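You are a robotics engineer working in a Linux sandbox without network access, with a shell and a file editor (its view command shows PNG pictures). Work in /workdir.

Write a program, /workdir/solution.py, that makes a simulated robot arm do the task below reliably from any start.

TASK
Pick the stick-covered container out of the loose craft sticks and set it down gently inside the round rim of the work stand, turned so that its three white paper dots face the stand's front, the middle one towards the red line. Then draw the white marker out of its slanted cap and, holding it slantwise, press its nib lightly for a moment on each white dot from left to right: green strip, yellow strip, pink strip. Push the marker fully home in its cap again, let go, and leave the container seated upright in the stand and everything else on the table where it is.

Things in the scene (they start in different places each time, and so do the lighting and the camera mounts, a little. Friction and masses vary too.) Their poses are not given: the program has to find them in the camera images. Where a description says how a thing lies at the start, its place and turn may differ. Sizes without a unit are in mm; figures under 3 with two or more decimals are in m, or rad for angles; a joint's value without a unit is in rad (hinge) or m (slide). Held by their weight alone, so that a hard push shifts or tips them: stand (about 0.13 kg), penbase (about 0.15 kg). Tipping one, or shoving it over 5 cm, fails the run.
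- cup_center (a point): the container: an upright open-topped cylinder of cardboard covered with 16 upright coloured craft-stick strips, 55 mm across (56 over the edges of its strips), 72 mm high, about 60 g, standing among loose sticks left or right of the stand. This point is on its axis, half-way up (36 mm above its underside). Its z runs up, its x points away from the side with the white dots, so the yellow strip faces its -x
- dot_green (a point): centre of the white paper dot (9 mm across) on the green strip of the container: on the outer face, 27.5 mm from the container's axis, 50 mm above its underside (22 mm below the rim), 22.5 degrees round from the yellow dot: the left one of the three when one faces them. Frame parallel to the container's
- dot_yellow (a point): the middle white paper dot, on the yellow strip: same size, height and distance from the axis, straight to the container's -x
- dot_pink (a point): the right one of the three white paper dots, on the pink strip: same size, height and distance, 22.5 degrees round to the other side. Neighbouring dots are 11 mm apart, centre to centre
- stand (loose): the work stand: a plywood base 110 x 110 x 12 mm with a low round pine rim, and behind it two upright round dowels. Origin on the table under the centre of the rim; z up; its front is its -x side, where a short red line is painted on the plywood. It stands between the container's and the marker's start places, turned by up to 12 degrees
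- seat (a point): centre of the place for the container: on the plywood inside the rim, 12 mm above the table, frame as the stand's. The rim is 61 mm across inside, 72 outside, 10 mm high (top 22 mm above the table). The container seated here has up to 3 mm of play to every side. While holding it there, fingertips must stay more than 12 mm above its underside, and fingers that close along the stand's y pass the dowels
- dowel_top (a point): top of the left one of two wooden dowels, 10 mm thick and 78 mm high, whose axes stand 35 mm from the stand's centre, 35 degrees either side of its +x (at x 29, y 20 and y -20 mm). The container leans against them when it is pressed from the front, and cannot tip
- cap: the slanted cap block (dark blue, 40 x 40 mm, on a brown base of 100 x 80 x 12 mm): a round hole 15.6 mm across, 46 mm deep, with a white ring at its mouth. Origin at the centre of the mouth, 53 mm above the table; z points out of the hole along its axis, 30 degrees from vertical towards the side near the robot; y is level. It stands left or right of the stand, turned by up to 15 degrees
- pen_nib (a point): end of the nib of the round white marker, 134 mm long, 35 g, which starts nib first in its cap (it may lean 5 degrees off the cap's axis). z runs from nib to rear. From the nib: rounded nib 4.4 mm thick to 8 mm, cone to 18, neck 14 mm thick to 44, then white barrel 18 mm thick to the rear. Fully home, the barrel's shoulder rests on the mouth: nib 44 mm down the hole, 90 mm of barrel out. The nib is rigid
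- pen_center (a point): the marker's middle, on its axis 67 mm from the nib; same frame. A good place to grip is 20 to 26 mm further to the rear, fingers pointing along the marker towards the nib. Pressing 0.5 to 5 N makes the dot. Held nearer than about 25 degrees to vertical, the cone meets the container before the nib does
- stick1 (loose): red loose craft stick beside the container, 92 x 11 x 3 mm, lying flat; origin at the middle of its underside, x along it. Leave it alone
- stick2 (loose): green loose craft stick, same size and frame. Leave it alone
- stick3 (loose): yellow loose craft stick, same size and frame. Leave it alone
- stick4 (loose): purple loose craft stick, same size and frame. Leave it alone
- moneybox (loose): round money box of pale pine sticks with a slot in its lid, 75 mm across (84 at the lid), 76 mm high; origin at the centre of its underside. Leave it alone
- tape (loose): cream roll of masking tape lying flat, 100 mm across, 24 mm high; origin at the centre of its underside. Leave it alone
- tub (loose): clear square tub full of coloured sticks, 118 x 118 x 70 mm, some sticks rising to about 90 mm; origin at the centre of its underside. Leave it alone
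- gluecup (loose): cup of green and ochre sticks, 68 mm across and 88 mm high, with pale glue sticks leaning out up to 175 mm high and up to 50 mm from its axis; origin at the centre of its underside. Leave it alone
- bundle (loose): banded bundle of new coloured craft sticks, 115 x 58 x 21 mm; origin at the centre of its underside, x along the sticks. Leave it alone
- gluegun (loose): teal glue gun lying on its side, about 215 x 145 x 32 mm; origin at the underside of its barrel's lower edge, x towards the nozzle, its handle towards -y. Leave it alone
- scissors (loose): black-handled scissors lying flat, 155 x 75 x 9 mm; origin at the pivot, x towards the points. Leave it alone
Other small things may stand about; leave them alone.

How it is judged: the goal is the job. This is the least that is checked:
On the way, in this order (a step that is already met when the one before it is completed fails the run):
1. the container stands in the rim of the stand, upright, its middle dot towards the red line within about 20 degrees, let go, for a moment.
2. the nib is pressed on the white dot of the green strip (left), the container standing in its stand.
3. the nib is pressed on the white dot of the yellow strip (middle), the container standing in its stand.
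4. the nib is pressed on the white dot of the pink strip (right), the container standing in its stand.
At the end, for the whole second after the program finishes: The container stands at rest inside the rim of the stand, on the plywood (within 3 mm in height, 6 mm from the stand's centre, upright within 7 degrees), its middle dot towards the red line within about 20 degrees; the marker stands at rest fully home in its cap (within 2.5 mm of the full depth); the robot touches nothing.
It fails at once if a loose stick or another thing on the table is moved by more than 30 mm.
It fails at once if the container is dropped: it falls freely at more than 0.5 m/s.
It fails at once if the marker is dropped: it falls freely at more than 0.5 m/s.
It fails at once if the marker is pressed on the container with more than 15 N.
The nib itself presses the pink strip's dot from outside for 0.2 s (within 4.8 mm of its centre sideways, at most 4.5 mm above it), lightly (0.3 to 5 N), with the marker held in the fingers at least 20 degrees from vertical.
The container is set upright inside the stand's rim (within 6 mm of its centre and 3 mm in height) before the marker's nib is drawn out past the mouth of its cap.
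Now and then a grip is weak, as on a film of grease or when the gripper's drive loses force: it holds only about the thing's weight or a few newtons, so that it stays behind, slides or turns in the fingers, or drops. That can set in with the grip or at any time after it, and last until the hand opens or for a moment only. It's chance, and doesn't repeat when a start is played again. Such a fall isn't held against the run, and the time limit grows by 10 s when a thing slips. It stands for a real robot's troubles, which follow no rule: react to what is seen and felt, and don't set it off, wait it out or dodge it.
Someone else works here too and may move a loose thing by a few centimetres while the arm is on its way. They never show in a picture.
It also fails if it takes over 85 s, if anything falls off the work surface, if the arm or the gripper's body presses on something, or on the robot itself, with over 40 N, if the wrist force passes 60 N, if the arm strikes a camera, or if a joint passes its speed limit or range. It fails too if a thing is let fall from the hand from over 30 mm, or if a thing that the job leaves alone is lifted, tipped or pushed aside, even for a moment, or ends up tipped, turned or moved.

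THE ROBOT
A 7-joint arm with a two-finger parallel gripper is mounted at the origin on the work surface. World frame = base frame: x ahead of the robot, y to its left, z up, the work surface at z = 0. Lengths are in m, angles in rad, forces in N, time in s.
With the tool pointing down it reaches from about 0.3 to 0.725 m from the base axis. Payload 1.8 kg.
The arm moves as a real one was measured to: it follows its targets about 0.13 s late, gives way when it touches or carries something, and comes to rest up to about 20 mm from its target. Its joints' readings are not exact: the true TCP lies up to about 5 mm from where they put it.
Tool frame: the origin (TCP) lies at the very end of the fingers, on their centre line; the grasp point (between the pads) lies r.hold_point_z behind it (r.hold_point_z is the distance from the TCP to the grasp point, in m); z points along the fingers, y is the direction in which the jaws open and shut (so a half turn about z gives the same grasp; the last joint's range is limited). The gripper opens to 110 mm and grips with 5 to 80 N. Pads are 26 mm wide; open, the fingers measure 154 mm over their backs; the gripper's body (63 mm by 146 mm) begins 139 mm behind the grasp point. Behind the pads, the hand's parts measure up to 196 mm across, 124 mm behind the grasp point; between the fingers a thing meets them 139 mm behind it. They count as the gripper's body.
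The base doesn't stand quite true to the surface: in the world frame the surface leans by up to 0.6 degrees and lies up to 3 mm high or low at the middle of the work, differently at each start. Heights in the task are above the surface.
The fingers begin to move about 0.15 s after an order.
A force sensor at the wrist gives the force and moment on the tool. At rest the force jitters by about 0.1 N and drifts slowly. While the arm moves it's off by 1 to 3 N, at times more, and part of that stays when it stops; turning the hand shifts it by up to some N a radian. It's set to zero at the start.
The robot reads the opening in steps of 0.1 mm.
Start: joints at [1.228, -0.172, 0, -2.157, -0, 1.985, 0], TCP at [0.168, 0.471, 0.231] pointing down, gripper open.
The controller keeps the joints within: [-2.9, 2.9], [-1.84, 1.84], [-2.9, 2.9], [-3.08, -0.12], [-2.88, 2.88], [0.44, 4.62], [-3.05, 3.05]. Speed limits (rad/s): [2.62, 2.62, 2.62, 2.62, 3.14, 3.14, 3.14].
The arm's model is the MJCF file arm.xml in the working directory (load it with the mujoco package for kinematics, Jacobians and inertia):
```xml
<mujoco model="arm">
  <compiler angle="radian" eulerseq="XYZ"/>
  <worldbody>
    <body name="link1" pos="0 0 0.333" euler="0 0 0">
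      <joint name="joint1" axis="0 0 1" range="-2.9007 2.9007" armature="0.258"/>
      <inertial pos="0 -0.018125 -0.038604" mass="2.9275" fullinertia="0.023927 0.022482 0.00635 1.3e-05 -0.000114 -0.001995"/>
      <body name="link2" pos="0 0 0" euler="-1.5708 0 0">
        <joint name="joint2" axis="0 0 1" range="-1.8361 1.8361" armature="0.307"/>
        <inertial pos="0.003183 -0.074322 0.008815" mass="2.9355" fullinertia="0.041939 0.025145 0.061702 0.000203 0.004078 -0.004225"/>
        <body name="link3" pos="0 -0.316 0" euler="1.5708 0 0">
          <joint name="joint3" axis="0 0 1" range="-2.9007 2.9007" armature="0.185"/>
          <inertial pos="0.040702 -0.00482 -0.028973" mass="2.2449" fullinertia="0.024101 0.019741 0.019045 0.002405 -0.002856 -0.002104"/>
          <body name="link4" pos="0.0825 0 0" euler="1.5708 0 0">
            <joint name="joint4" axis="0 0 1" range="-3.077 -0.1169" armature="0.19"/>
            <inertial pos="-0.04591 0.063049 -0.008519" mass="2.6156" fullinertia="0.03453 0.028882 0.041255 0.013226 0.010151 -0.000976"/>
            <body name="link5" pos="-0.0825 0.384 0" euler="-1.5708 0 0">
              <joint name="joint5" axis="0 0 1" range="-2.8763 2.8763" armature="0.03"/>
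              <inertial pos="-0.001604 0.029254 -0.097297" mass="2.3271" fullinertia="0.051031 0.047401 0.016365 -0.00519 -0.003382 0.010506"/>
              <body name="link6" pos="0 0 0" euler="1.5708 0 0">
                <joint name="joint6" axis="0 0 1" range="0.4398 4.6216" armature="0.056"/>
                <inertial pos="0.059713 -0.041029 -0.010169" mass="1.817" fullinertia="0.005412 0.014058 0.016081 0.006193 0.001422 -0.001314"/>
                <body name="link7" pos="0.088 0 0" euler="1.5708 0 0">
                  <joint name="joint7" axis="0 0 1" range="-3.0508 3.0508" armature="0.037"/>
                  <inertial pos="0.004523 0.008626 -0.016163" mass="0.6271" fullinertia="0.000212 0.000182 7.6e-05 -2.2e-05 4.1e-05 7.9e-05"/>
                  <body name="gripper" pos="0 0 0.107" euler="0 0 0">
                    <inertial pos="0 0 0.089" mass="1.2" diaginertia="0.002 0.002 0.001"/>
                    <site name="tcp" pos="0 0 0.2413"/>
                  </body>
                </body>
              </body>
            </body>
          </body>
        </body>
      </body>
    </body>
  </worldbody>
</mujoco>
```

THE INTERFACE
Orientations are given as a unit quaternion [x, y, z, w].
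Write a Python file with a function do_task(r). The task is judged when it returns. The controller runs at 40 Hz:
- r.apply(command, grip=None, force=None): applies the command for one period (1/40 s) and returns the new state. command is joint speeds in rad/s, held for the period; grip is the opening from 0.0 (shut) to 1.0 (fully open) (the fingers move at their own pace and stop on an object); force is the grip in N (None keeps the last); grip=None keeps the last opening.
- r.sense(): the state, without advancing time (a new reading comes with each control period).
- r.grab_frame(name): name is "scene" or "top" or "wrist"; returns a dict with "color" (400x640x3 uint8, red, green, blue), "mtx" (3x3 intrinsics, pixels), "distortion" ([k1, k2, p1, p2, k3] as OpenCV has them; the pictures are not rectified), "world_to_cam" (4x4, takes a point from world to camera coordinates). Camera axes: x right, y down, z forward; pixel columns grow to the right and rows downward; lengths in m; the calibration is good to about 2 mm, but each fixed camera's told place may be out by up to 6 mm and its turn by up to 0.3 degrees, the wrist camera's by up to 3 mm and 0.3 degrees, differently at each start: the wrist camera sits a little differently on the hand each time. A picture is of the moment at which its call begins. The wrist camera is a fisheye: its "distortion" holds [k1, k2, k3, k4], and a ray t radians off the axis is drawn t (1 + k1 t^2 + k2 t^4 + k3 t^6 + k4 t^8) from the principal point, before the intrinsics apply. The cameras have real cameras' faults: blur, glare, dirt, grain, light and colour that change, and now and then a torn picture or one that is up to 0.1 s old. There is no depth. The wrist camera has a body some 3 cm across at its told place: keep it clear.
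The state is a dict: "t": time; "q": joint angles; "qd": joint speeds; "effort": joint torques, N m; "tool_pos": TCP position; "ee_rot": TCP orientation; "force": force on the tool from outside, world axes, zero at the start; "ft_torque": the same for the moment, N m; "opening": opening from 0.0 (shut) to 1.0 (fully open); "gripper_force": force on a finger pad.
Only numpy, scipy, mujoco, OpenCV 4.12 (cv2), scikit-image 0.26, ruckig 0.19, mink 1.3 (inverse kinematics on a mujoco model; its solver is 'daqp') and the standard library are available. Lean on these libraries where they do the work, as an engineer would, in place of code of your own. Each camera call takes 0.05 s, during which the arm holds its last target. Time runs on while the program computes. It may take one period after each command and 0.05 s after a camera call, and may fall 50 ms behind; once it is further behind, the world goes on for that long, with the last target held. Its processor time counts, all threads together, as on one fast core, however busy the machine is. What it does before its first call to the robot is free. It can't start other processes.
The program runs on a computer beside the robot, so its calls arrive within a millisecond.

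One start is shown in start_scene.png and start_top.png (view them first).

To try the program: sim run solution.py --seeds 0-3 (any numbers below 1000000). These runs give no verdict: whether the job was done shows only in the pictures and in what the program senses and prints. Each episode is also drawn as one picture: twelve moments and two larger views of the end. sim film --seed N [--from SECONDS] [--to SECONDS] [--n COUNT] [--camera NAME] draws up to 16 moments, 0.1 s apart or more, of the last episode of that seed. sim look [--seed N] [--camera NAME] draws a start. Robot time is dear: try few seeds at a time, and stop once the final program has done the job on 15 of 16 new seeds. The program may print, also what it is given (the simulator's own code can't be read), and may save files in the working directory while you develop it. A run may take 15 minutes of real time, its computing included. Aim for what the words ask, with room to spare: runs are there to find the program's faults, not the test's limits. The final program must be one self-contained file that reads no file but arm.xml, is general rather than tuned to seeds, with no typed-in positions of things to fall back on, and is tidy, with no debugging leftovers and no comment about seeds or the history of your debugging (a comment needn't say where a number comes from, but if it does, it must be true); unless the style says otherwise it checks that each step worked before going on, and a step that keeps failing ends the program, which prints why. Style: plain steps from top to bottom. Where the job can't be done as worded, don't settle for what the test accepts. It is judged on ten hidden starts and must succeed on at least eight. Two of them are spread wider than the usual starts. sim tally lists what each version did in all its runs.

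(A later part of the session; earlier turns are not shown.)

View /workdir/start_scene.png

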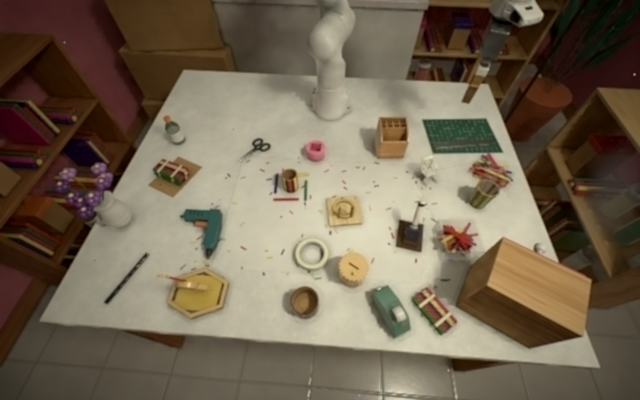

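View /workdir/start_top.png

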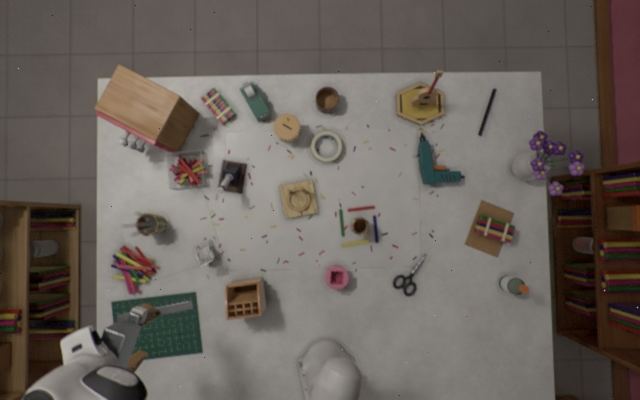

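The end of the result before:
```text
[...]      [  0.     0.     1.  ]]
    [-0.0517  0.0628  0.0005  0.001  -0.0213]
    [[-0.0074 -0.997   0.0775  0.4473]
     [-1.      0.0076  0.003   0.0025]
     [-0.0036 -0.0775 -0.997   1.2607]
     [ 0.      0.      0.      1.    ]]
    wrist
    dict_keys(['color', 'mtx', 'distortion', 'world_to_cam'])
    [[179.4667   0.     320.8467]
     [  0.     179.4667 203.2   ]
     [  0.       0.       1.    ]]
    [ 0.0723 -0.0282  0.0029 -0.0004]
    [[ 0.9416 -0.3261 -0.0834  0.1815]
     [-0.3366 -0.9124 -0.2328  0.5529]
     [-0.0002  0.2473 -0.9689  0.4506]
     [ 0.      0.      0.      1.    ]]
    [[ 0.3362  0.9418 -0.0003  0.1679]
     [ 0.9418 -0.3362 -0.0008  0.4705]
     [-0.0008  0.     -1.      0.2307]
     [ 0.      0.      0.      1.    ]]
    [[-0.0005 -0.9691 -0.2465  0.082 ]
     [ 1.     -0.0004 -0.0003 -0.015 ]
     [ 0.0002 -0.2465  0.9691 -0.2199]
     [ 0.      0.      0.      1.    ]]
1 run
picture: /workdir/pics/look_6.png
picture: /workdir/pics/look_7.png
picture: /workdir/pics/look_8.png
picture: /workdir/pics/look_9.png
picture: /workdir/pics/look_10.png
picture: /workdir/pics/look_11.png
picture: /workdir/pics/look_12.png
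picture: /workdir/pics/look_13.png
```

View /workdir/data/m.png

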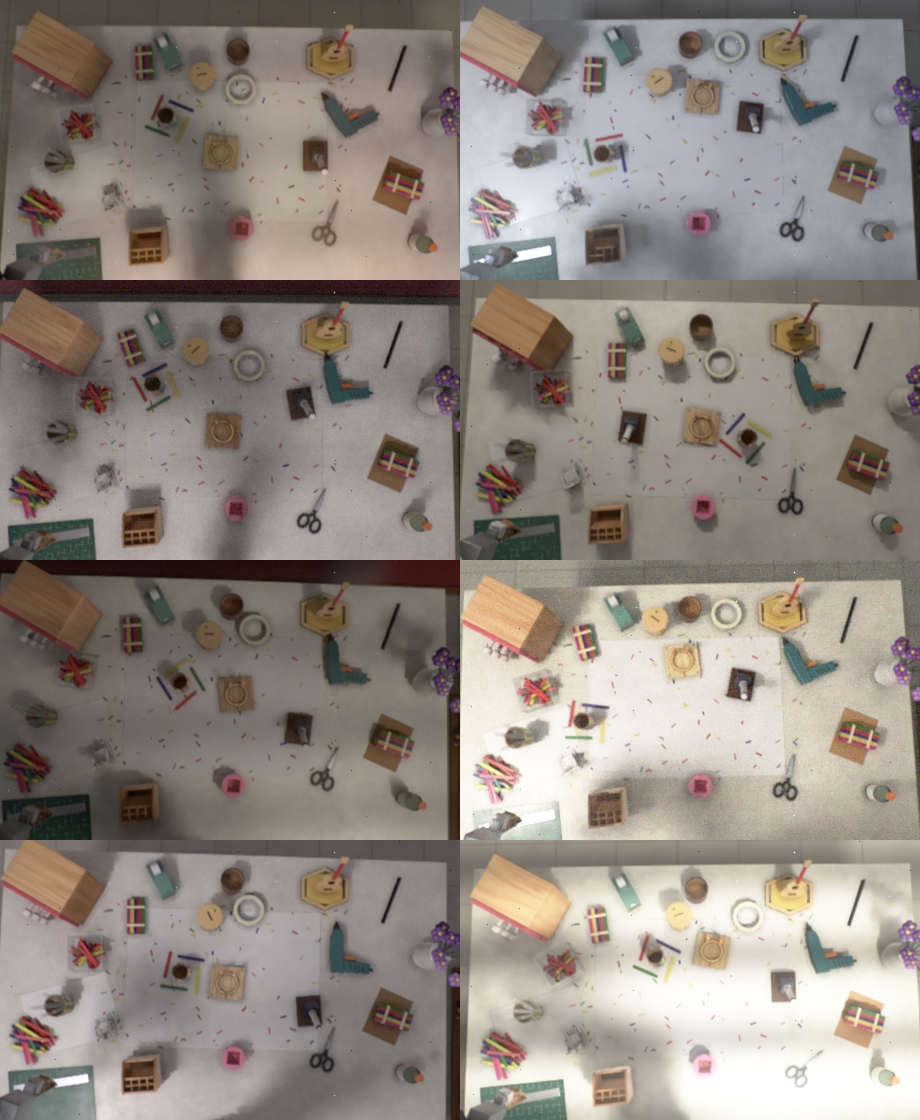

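```bash
cd /workdir; cat > dev/kin.py <<'E'
import numpy as np, mujoco, mink
from scipy.spatial.transform import Rotation as Rot
np.set_printoptions(precision=4,suppress=True,linewidth=160)
M=mujoco.MjModel.from_xml_path('arm.xml')
cfg=mink.Configuration(M)
ft=mink.FrameTask('tcp','site',position_cost=1.0,orientation_cost=0.3,lm_damping=0.01)
pt=mink.PostureTask(M,cost=1e-3)
lim=[mink.ConfigurationLimit(M,min_distance_from_limits=0.06)]
def pose(R,p):
    T=np.eye(4);T[:3,:3]=R;T[:3,3]=p;return T
def fk(q):
    cfg.update(q);return cfg.get_transform_frame_to_world('tcp','site').as_matrix()
def ik(T,q,n=60):
    cfg.update(q);ft.set_target(mink.SE3.from_matrix(T))
    for i in range(n):
        pt.set_target(cfg.q)
        v=mink.solve_ik(cfg,[ft,pt],1.0,'daqp',limits=lim); cfg.integrate_inplace(v,1.0)
        e=ft.compute_error(cfg)
        if np.linalg.norm(e)<1e-5:break
    return cfg.q.copy(),np.linalg.norm(e)
def hand(p,yaw=0,tilt=0,roll=0):
    return pose((Rot.from_euler('z',yaw)*Rot.from_euler('y',-tilt)*Rot.from_euler('x',np.pi)*Rot.from_euler('z',roll)).as_matrix(),p)
if __name__=='__main__':
    import time
    for sx in (0.42,0.5,0.65):
      for tilt in (30,40,50):
        for yaw in (-30,0,30):
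          t=np.radians(tilt);y=np.radians(yaw)
          d=np.array([np.sin(t)*np.cos(y),np.sin(t)*np.sin(y),-np.cos(t)])
          p=np.array([sx-0.0275,0,0.062])-d*0.09
          t0=time.time()
          q,e=ik(hand(p,y,t),np.array([0,0,0,-2.3,0,2.6,0.]))
          print(sx,tilt,yaw,q.round(2),round(e,4),cfg.data.xpos[6].round(3),round(time.time()-t0,4))
E
python dev/kin.py
cat > dev/probe1.py <<'E'
import sys; sys.path.insert(0,'dev')
E
(cat dev/kin.py | sed '/^if __name__/,$d'; cat <<'E'
import pickle
def do_task(r):
    s=r.sense(); qt=s['q'].copy(); log=[]; fr=[]
    def snap(n,tag):
        f=r.grab_frame(n); fr.append((tag,n,f,r.sense()))
    def step(v,**k):
        nonlocal qt
        s=r.apply(v,**k); qt=qt+v/40; log.append((qt.copy(),s)); return s
    def mv(T,dur=None,wait=0.6,q7=None):
        q0=qt.copy(); g=q0.copy()
        if q7 is not None: g[6]=q7
        q1,e=ik(T,g)
        dur=dur or max(1.0,np.abs(q1-q0).max()*1.2); n=int(dur*40)
        for i in range(1,n+1):
            u=i/n;u=u**3*(10-15*u+6*u*u)
            step((q0+(q1-q0)*u-qt)*40)
        for i in range(int(wait*40)): s=step(np.zeros(7))
        print(round(s['t'],2),round(e,4),(s['tool_pos']-T[:3,3])*1000,(s['q']-qt)*1000,s['force'])
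    snap('top','start');snap('scene','start')
    c=np.array([0.49,-0.125]);st=np.array([0.545,0.075]);pn=np.array([0.62,0.28])
    mv(hand([0.45,0.05,0.25]),q7=0);snap('wrist','over')
    mv(hand([c[0]-0.22,c[1],0.13],0,0.3));snap('wrist','cupfront')
    mv(hand([c[0],c[1],0.11]));snap('wrist','cupabove')
    mv(hand([c[0],c[1]+0.1,0.11],np.pi/2));snap('wrist','cupside')
    mv(hand([st[0],st[1],0.11]));snap('wrist','stand');snap('top','stand')
    mv(hand([st[0]-0.08,st[1],0.11],0,0.6));snap('wrist','standtilt')
    mv(hand([pn[0]-0.09,pn[1],0.17],0,0.52));snap('wrist','pen')
    mv(hand([pn[0]-0.09,pn[1],0.17],0,0.52,np.pi/2));snap('wrist','penside')
    # slow creep
    T=hand([pn[0]-0.09,pn[1],0.17],0,0.52,np.pi/2)
    for d in ([-0.02,0,0],[0.02,0,0],[0,0,0.02],[0,0,-0.02]):
        T=T.copy();T[:3,3]+=d;mv(T,dur=2.5)
    for i in range(30): step(np.zeros(7),grip=0.16)
    snap('wrist','closed')
    pickle.dump((log,fr),open('data/probe1.pkl','wb'))
E
) > dev/probe1.py
python - <<'E'
import pickle,cv2,numpy as np
o=pickle.load(open('/workdir/data/probe0.pkl','rb'))
f=o['top'];cv2.imwrite('/workdir/data/m.png',cv2.resize(f['color'][60:340,100:560,::-1],None,fx=3,fy=3,interpolation=cv2.INTER_CUBIC))
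W=np.linalg.inv(f['world_to_cam'])
for uv,z in (((359,226),.07),((298,199),.012),((232,177),.03)):
    d=W[:3,:3]@np.r_[cv2.undistortPoints(np.array([[uv]],float),f['mtx'],np.array(f['distortion']))[0,0],1];print(W[:3,3]+d*(z-W[2,3])/d[2])
E
```

View /workdir/data/m.png

```text
0.42 30 -30 [ 1.57 -1.78 -1.01 -3.02 -1.56  1.13  1.8 ] 0.0117 [0.18  0.03  0.455] 0.0159
0.42 30 0 [-0.26 -0.62  0.1  -2.81 -2.81  3.59  2.71] 0.0 [ 0.243 -0.037  0.482] 0.0029
0.42 30 30 [-1.57 -1.78  1.01 -3.02  1.56  1.13 -1.8 ] 0.0117 [ 0.18  -0.03   0.455] 0.0106
0.42 40 -30 [-0.82 -1.37  1.02 -2.92 -2.06  3.94  2.99] 0.0 [0.2   0.096 0.454] 0.0026
0.42 40 0 [-0.17 -0.83 -0.06 -3.02 -2.82  3.44  2.65] 0.017 [ 0.179 -0.042  0.453] 0.0117
0.42 40 30 [ 0.82 -1.37 -1.02 -2.92  2.06  3.94 -2.99] 0.0 [ 0.2   -0.096  0.454] 0.0024
0.42 50 -30 [ 2.39  1.78 -1.95 -3.02 -1.82  4.13  2.99] 0.0442 [0.162 0.118 0.422] 0.0074
0.42 50 0 [-0.13 -0.83 -0.09 -3.02 -2.82  3.39  2.64] 0.1488 [ 0.179 -0.042  0.452] 0.0082
0.42 50 30 [-2.39  1.78  1.95 -3.02  1.82  4.13 -2.99] 0.0442 [ 0.162 -0.118  0.422] 0.0088
0.5 30 -30 [-0.07 -0.61  0.32 -2.96 -0.43  2.73  1.12] 0.0 [0.214 0.058 0.422] 0.0011
0.5 30 0 [ 0.81 -1.13 -1.05 -2.98 -1.42  2.31  0.88] 0.0 [ 0.205 -0.068  0.414] 0.0018
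0.5 30 30 [ 0.07 -0.61 -0.32 -2.96  0.43  2.73 -1.12] 0.0 [ 0.214 -0.058  0.422] 0.0009
0.5 40 -30 [ 0.2  -0.61  0.09 -3.01 -1.14  2.66  1.78] 0.0 [0.198 0.059 0.41 ] 0.0015
0.5 40 0 [-0.09 -0.56 -0.3  -2.97 -2.12  3.25  1.75] 0.0 [ 0.203 -0.087  0.408] 0.0018
0.5 40 30 [-0.2  -0.61 -0.09 -3.01  1.14  2.66 -1.78] 0.0 [ 0.198 -0.059  0.41 ] 0.0016
0.5 50 -30 [-0.88 -1.42  1.25 -2.86 -1.8   3.78  2.98] 0.0 [0.223 0.128 0.41 ] 0.0011
0.5 50 0 [ 0.14 -0.65 -0.36 -3.02 -2.82  3.05  2.55] 0.0316 [ 0.199 -0.049  0.409] 0.0075
0.5 50 30 [ 0.88 -1.42 -1.25 -2.86  1.8   3.78 -2.98] 0.0 [ 0.223 -0.128  0.41 ] 0.0017
0.65 30 -30 [-0.24 -0.1   0.36 -2.49 -0.73  2.73  1.28] 0.0 [0.372 0.048 0.429] 0.0013
0.65 30 0 [-0.   -0.15  0.   -2.66 -0.    3.03  0.  ] 0.0 [ 0.327 -0.     0.398] 0.0006
0.65 30 30 [ 0.24 -0.1  -0.36 -2.49  0.73  2.73 -1.28] 0.0 [ 0.372 -0.048  0.429] 0.0008
0.65 40 -30 [-1.13 -0.48  1.34 -2.67 -0.38  3.06  1.2 ] 0.0 [0.316 0.082 0.377] 0.0008
0.65 40 0 [-0.   -0.13  0.   -2.85  0.    3.42 -0.  ] 0.0 [0.273 0.    0.341] 0.0007
0.65 40 30 [ 1.13 -0.48 -1.34 -2.67  0.38  3.06 -1.2 ] 0.0 [ 0.316 -0.082  0.377] 0.0008
0.65 50 -30 [-1.17 -0.77  1.69 -2.77  0.36  3.26  0.87] 0.0 [0.266 0.128 0.3  ] 0.0008
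0.65 50 0 [ 0.    0.04 -0.   -2.96 -0.    3.88 -0.  ] 0.0 [0.23  0.    0.276] 0.0007
0.65 50 30 [ 1.17 -0.77 -1.69 -2.77 -0.36  3.26 -0.87] 0.0 [ 0.266 -0.128  0.3  ] 0.0009
[ 0.46546275 -0.10584348  0.07      ]
[0.55421598 0.08292418 0.012     ]
[0.62468222 0.29193079 0.03      ]
```

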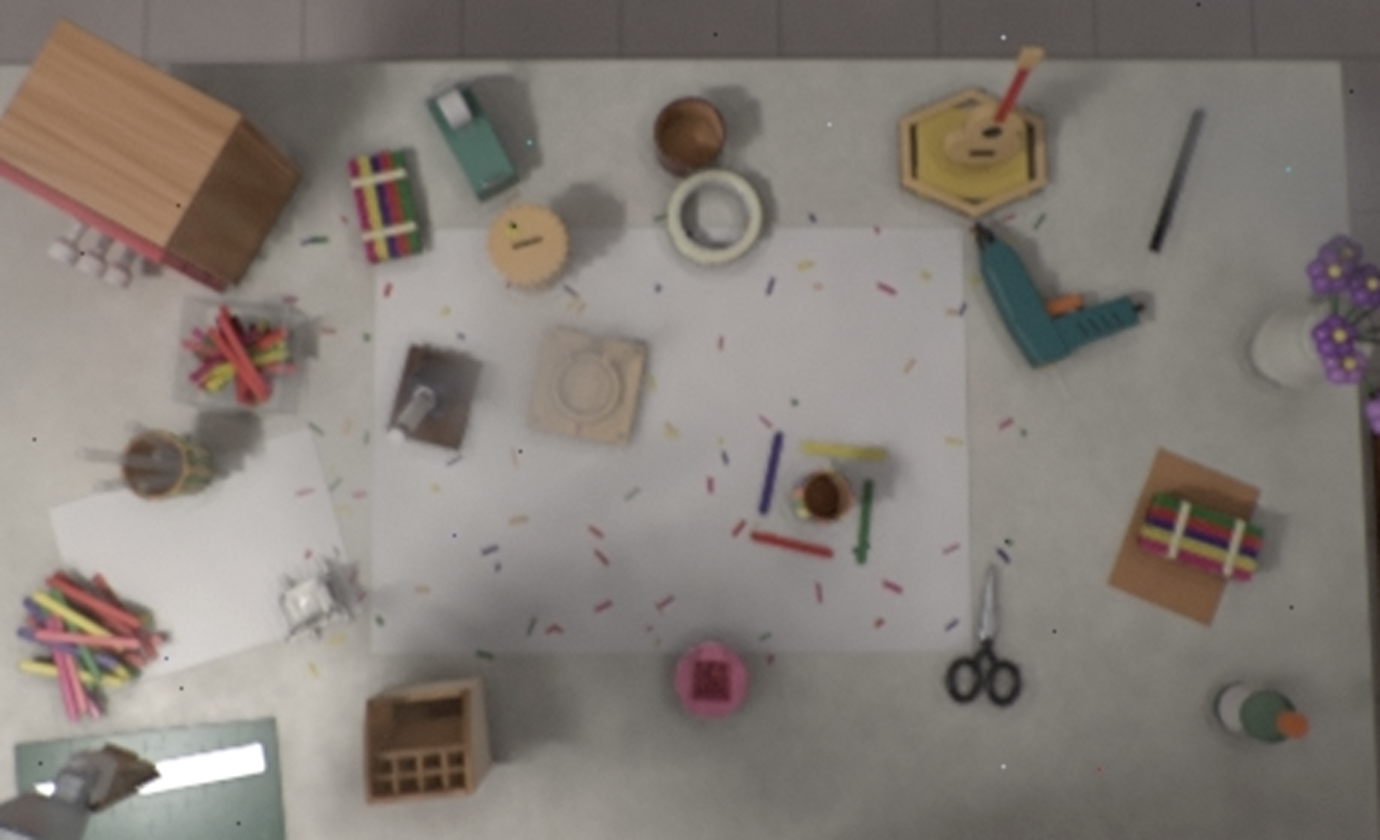

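```bash
cd /workdir; python - <<'E'
s=open('dev/probe1.py').read()
a=s.index("    c=np.array([0.49"); b=s.index("    pickle.dump")
s=s[:a]+'''    c=np.array([0.465,-0.15]);st=np.array([0.59,0.09]);pn=np.array([0.575,0.25])
    mv(hand([0.40,0.05,0.2]),q7=0);snap('wrist','over')
    mv(hand([c[0]-0.18,c[1],0.12],0,0.0));snap('wrist','cupfront')
    mv(hand([c[0]-0.08,c[1],0.11]));snap('wrist','cupfront2')
    mv(hand([c[0],c[1],0.10]));snap('wrist','cupabove')
    mv(hand([c[0],c[1]+0.1,0.10],np.pi/2));snap('wrist','cupside')
    mv(hand([st[0]-0.15,st[1],0.11]));snap('wrist','stand0')
    mv(hand([st[0],st[1],0.11]));snap('wrist','stand');snap('top','stand')
    mv(hand([pn[0]-0.15,pn[1]-0.1,0.16]));snap('wrist','pen0')
    mv(hand([pn[0]-0.04,pn[1],0.16]));snap('wrist','pen')
    T=hand([pn[0]-0.04,pn[1],0.16])
    for d in ([-0.02,0,0],[0.02,0,0],[0,0,0.02],[0,0,-0.02]):
        T=T.copy();T[:3,3]+=d;mv(T,dur=2.5)
    for i in range(40): step(np.zeros(7),grip=0.16)
    snap('wrist','closed')
'''+s[b:]
open('dev/probe1.py','w').write(s)
E
sim run dev/probe1.py --seeds 0
cat > dev/show1.py <<'E'
import pickle,cv2,numpy as np
log,fr=pickle.load(open('data/probe1.pkl','rb'))
ims=[f['color'][:,:,::-1] for t,n,f,s in fr if n=='wrist']
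ims=[cv2.resize(i[40:300,170:490],None,fx=2,fy=2,interpolation=cv2.INTER_CUBIC) for i in ims]
ims+=[ims[0]*0]*2
cv2.imwrite('data/m.png',np.vstack([np.hstack(ims[i:i+3]) for i in (0,3,6)]))
E
python dev/show1.py
```

View /workdir/data/m.png

```text
seed 0: ran (31.3 s, 0.05 s of it while the program computed)
  peaks (forces smoothed over 0.04 s; joint_speed as a share of its limit): {'wrist_N': 7.07, 'joint_speed': 0.49}
  printed:
    1.7 0.0 [-1.7943  0.8858 -1.345 ] [ -5.1904  17.943   -1.8195  13.614   24.2345 -12.7409 -30.1456] [ 2.8488 -2.9312 -0.1854]
    3.35 0.0 [-3.388   0.1013 -2.182 ] [ 0.6753 25.0929 -3.9585 12.8713 22.6805 -6.929  -1.4858] [ 2.9161 -2.8874  0.0415]
    5.0 0.0 [-4.7617 -2.1645 -2.2856] [ -6.8639  -3.1604   8.2198 -10.1385 -23.2531  -3.6864  11.8655] [ 2.3821 -2.5452 -0.0533]
    6.65 0.0 [-5.7588 -1.0035 -1.9315] [-12.4331 -10.4385  13.3749 -10.7702 -28.3877  -3.8753  25.4221] [ 2.548  -2.685  -0.2158]
    8.75 0.0 [ 5.0322 -4.5573 -1.3889] [-15.3383  45.9693  15.0814   8.2799  30.7504  16.849   -0.5925] [-1.3039 -0.0598 -0.2021]
    11.45 0.0 [ 2.0854 -3.9114  1.5658] [ 17.7905  -5.0988 -20.9339   1.7139 -21.9528  -1.8579 -11.5024] [ 2.3082 -2.6199 -0.2936]
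    13.1 0.0 [ 1.4854 -6.2968 -5.5466] [-17.1505   1.4933  18.8895 -12.05   -26.5802  24.3649  21.6372] [ 2.7967 -2.7761 -0.2618]
    14.8 0.0 [-0.5602 -0.1392 -1.0272] [-18.626   16.0915  12.096    9.4779  27.1016  -6.9483 -28.6771] [ 2.6239 -2.8645 -0.2278]
    16.45 0.0 [ 3.8291 -6.3766 -5.9914] [-12.8845   2.5477  14.0631 -13.0066 -25.4856  23.996   19.8152] [ 2.2182 -2.7204 -0.1228]
    19.6 0.0 [ 7.5077  1.36   -5.4616] [-24.0921  37.3811  14.2642  25.1485  27.2223  -0.443  -29.2554] [ 3.0334 -2.8041 -0.0828]
    22.7 0.0 [-3.6966 -2.4954 -1.7133] [  4.3892 -24.3326   5.4252 -30.6241 -27.6364  22.4817  21.3029] [ 2.4745 -2.3971 -0.1863]
    25.8 0.0 [ 0.7864 -0.3931 -5.9518] [ -2.2501  -0.6756   6.3715 -17.3284  -6.0895  24.9865   6.8387] [ 2.2711 -2.7497 -0.3195]
    28.9 0.0 [-3.0364 -4.7222  2.8687] [  3.773   -9.1543   0.4482   0.3739 -27.525  -15.3685  21.4352] [ 2.5177 -2.8499  0.1175]
seed 0 drawn, picture: /workdir/pics/film_2_0.png
1 run
```

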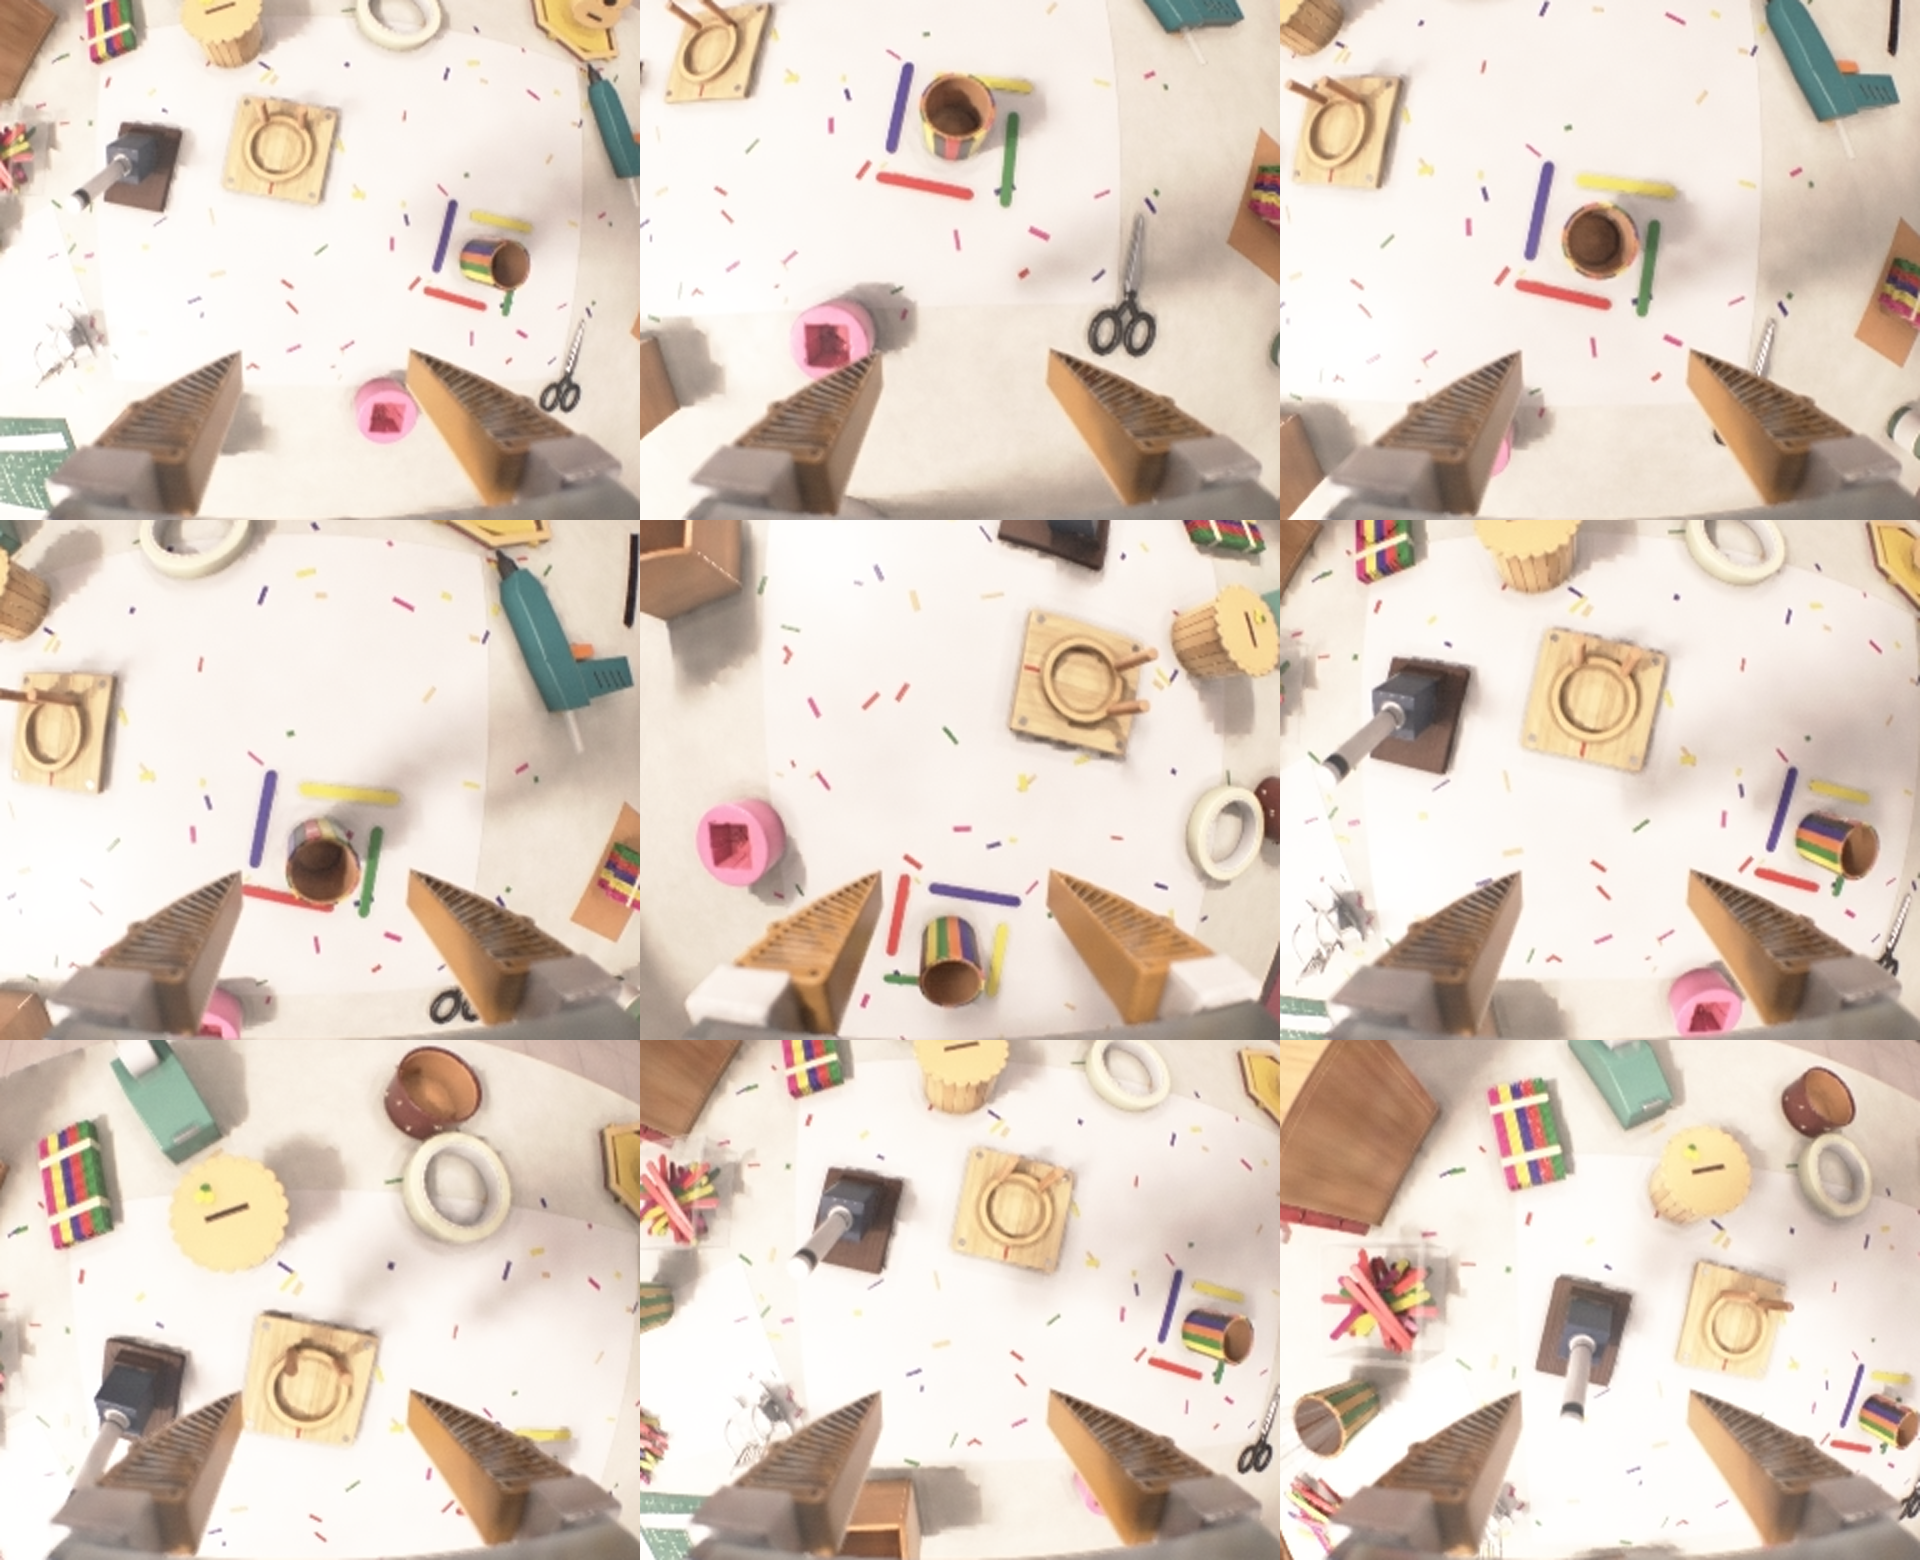

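```bash
cd /workdir; cat > dev/plot.py <<'E'
import cv2,numpy as np
def plot(rows,t,fn='data/m.png',W=1600,H=220):
    out=[]
    for name,Y in rows:
        Y=np.asarray(Y,float).reshape(len(t),-1); im=np.full((H,W,3),255,np.uint8)
        lo,hi=np.nanmin(Y),np.nanmax(Y); hi+=1e-9
        X=(t-t[0])/(t[-1]-t[0])*(W-1)
        for s in range(int(np.ceil(t[0])),int(t[-1])+1):
            x=int((s-t[0])/(t[-1]-t[0])*(W-1)); cv2.line(im,(x,0),(x,H),(230,230,230)); cv2.putText(im,str(s),(x,H-3),0,.35,(0,0,0))
        y0=int(H-10-(0-lo)/(hi-lo)*(H-20)); cv2.line(im,(0,y0),(W,y0),(180,180,180))
        cols=[(0,0,255),(0,160,0),(255,0,0),(0,160,200),(200,0,200),(150,150,0),(0,0,0)]
        for k in range(Y.shape[1]):
            cv2.polylines(im,[np.c_[X,H-10-(Y[:,k]-lo)/(hi-lo)*(H-20)].astype(np.int32)],False,cols[k%7],1,cv2.LINE_AA)
        cv2.putText(im,f'{name} [{lo:.4g},{hi:.4g}]',(5,15),0,.5,(0,0,0)); cv2.line(im,(0,H-1),(W,H-1),(0,0,0)); out.append(im)
    cv2.imwrite(fn,np.vstack(out))
E
cat > dev/a1.py <<'E'
import sys;sys.path.insert(0,'dev')
from kin import *;from plot import *;import pickle
log,fr=pickle.load(open('data/probe1.pkl','rb'))
t=np.array([s['t'] for _,s in log]);qt=np.array([q for q,_ in log]);g=lambda k:np.array([s[k] for _,s in log])
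Tt=np.array([fk(q) for q in qt]);Tm=np.array([fk(q) for q in g('q')])
print(np.abs(Tm[:,:3,3]-g('tool_pos')).max())
er=Rot.from_matrix(Tm[:,:3,:3]@Tt[:,:3,:3].transpose(0,2,1)).as_rotvec()
d=np.roll(Tt[:,:3,3],5,0);d[:5]=d[5]
plot([('perr delayed',(Tm[:,:3,3]-d)*1e3),('rot',er),('qerr',g('q')-qt),('F',g('force')),('M',g('ft_torque')),('open',g('opening'))],t)
k=t>16.3
plot([('pt',(Tt[k,:3,3]-Tt[k][0,:3,3])*1e3),('pm',(Tm[k,:3,3]-Tt[k][0,:3,3])*1e3),('F',g('force')[k]-g('force')[k][0]),('q',g('q')[k]-g('q')[k][0]),('qt',qt[k]-qt[k][0])],t[k],'data/m2.png')
E
python dev/a1.py
```

View /workdir/data/m.png

View /workdir/data/m2.png

View /workdir/pics/film_2_0.png

```text
5.177906098642604e-06
```

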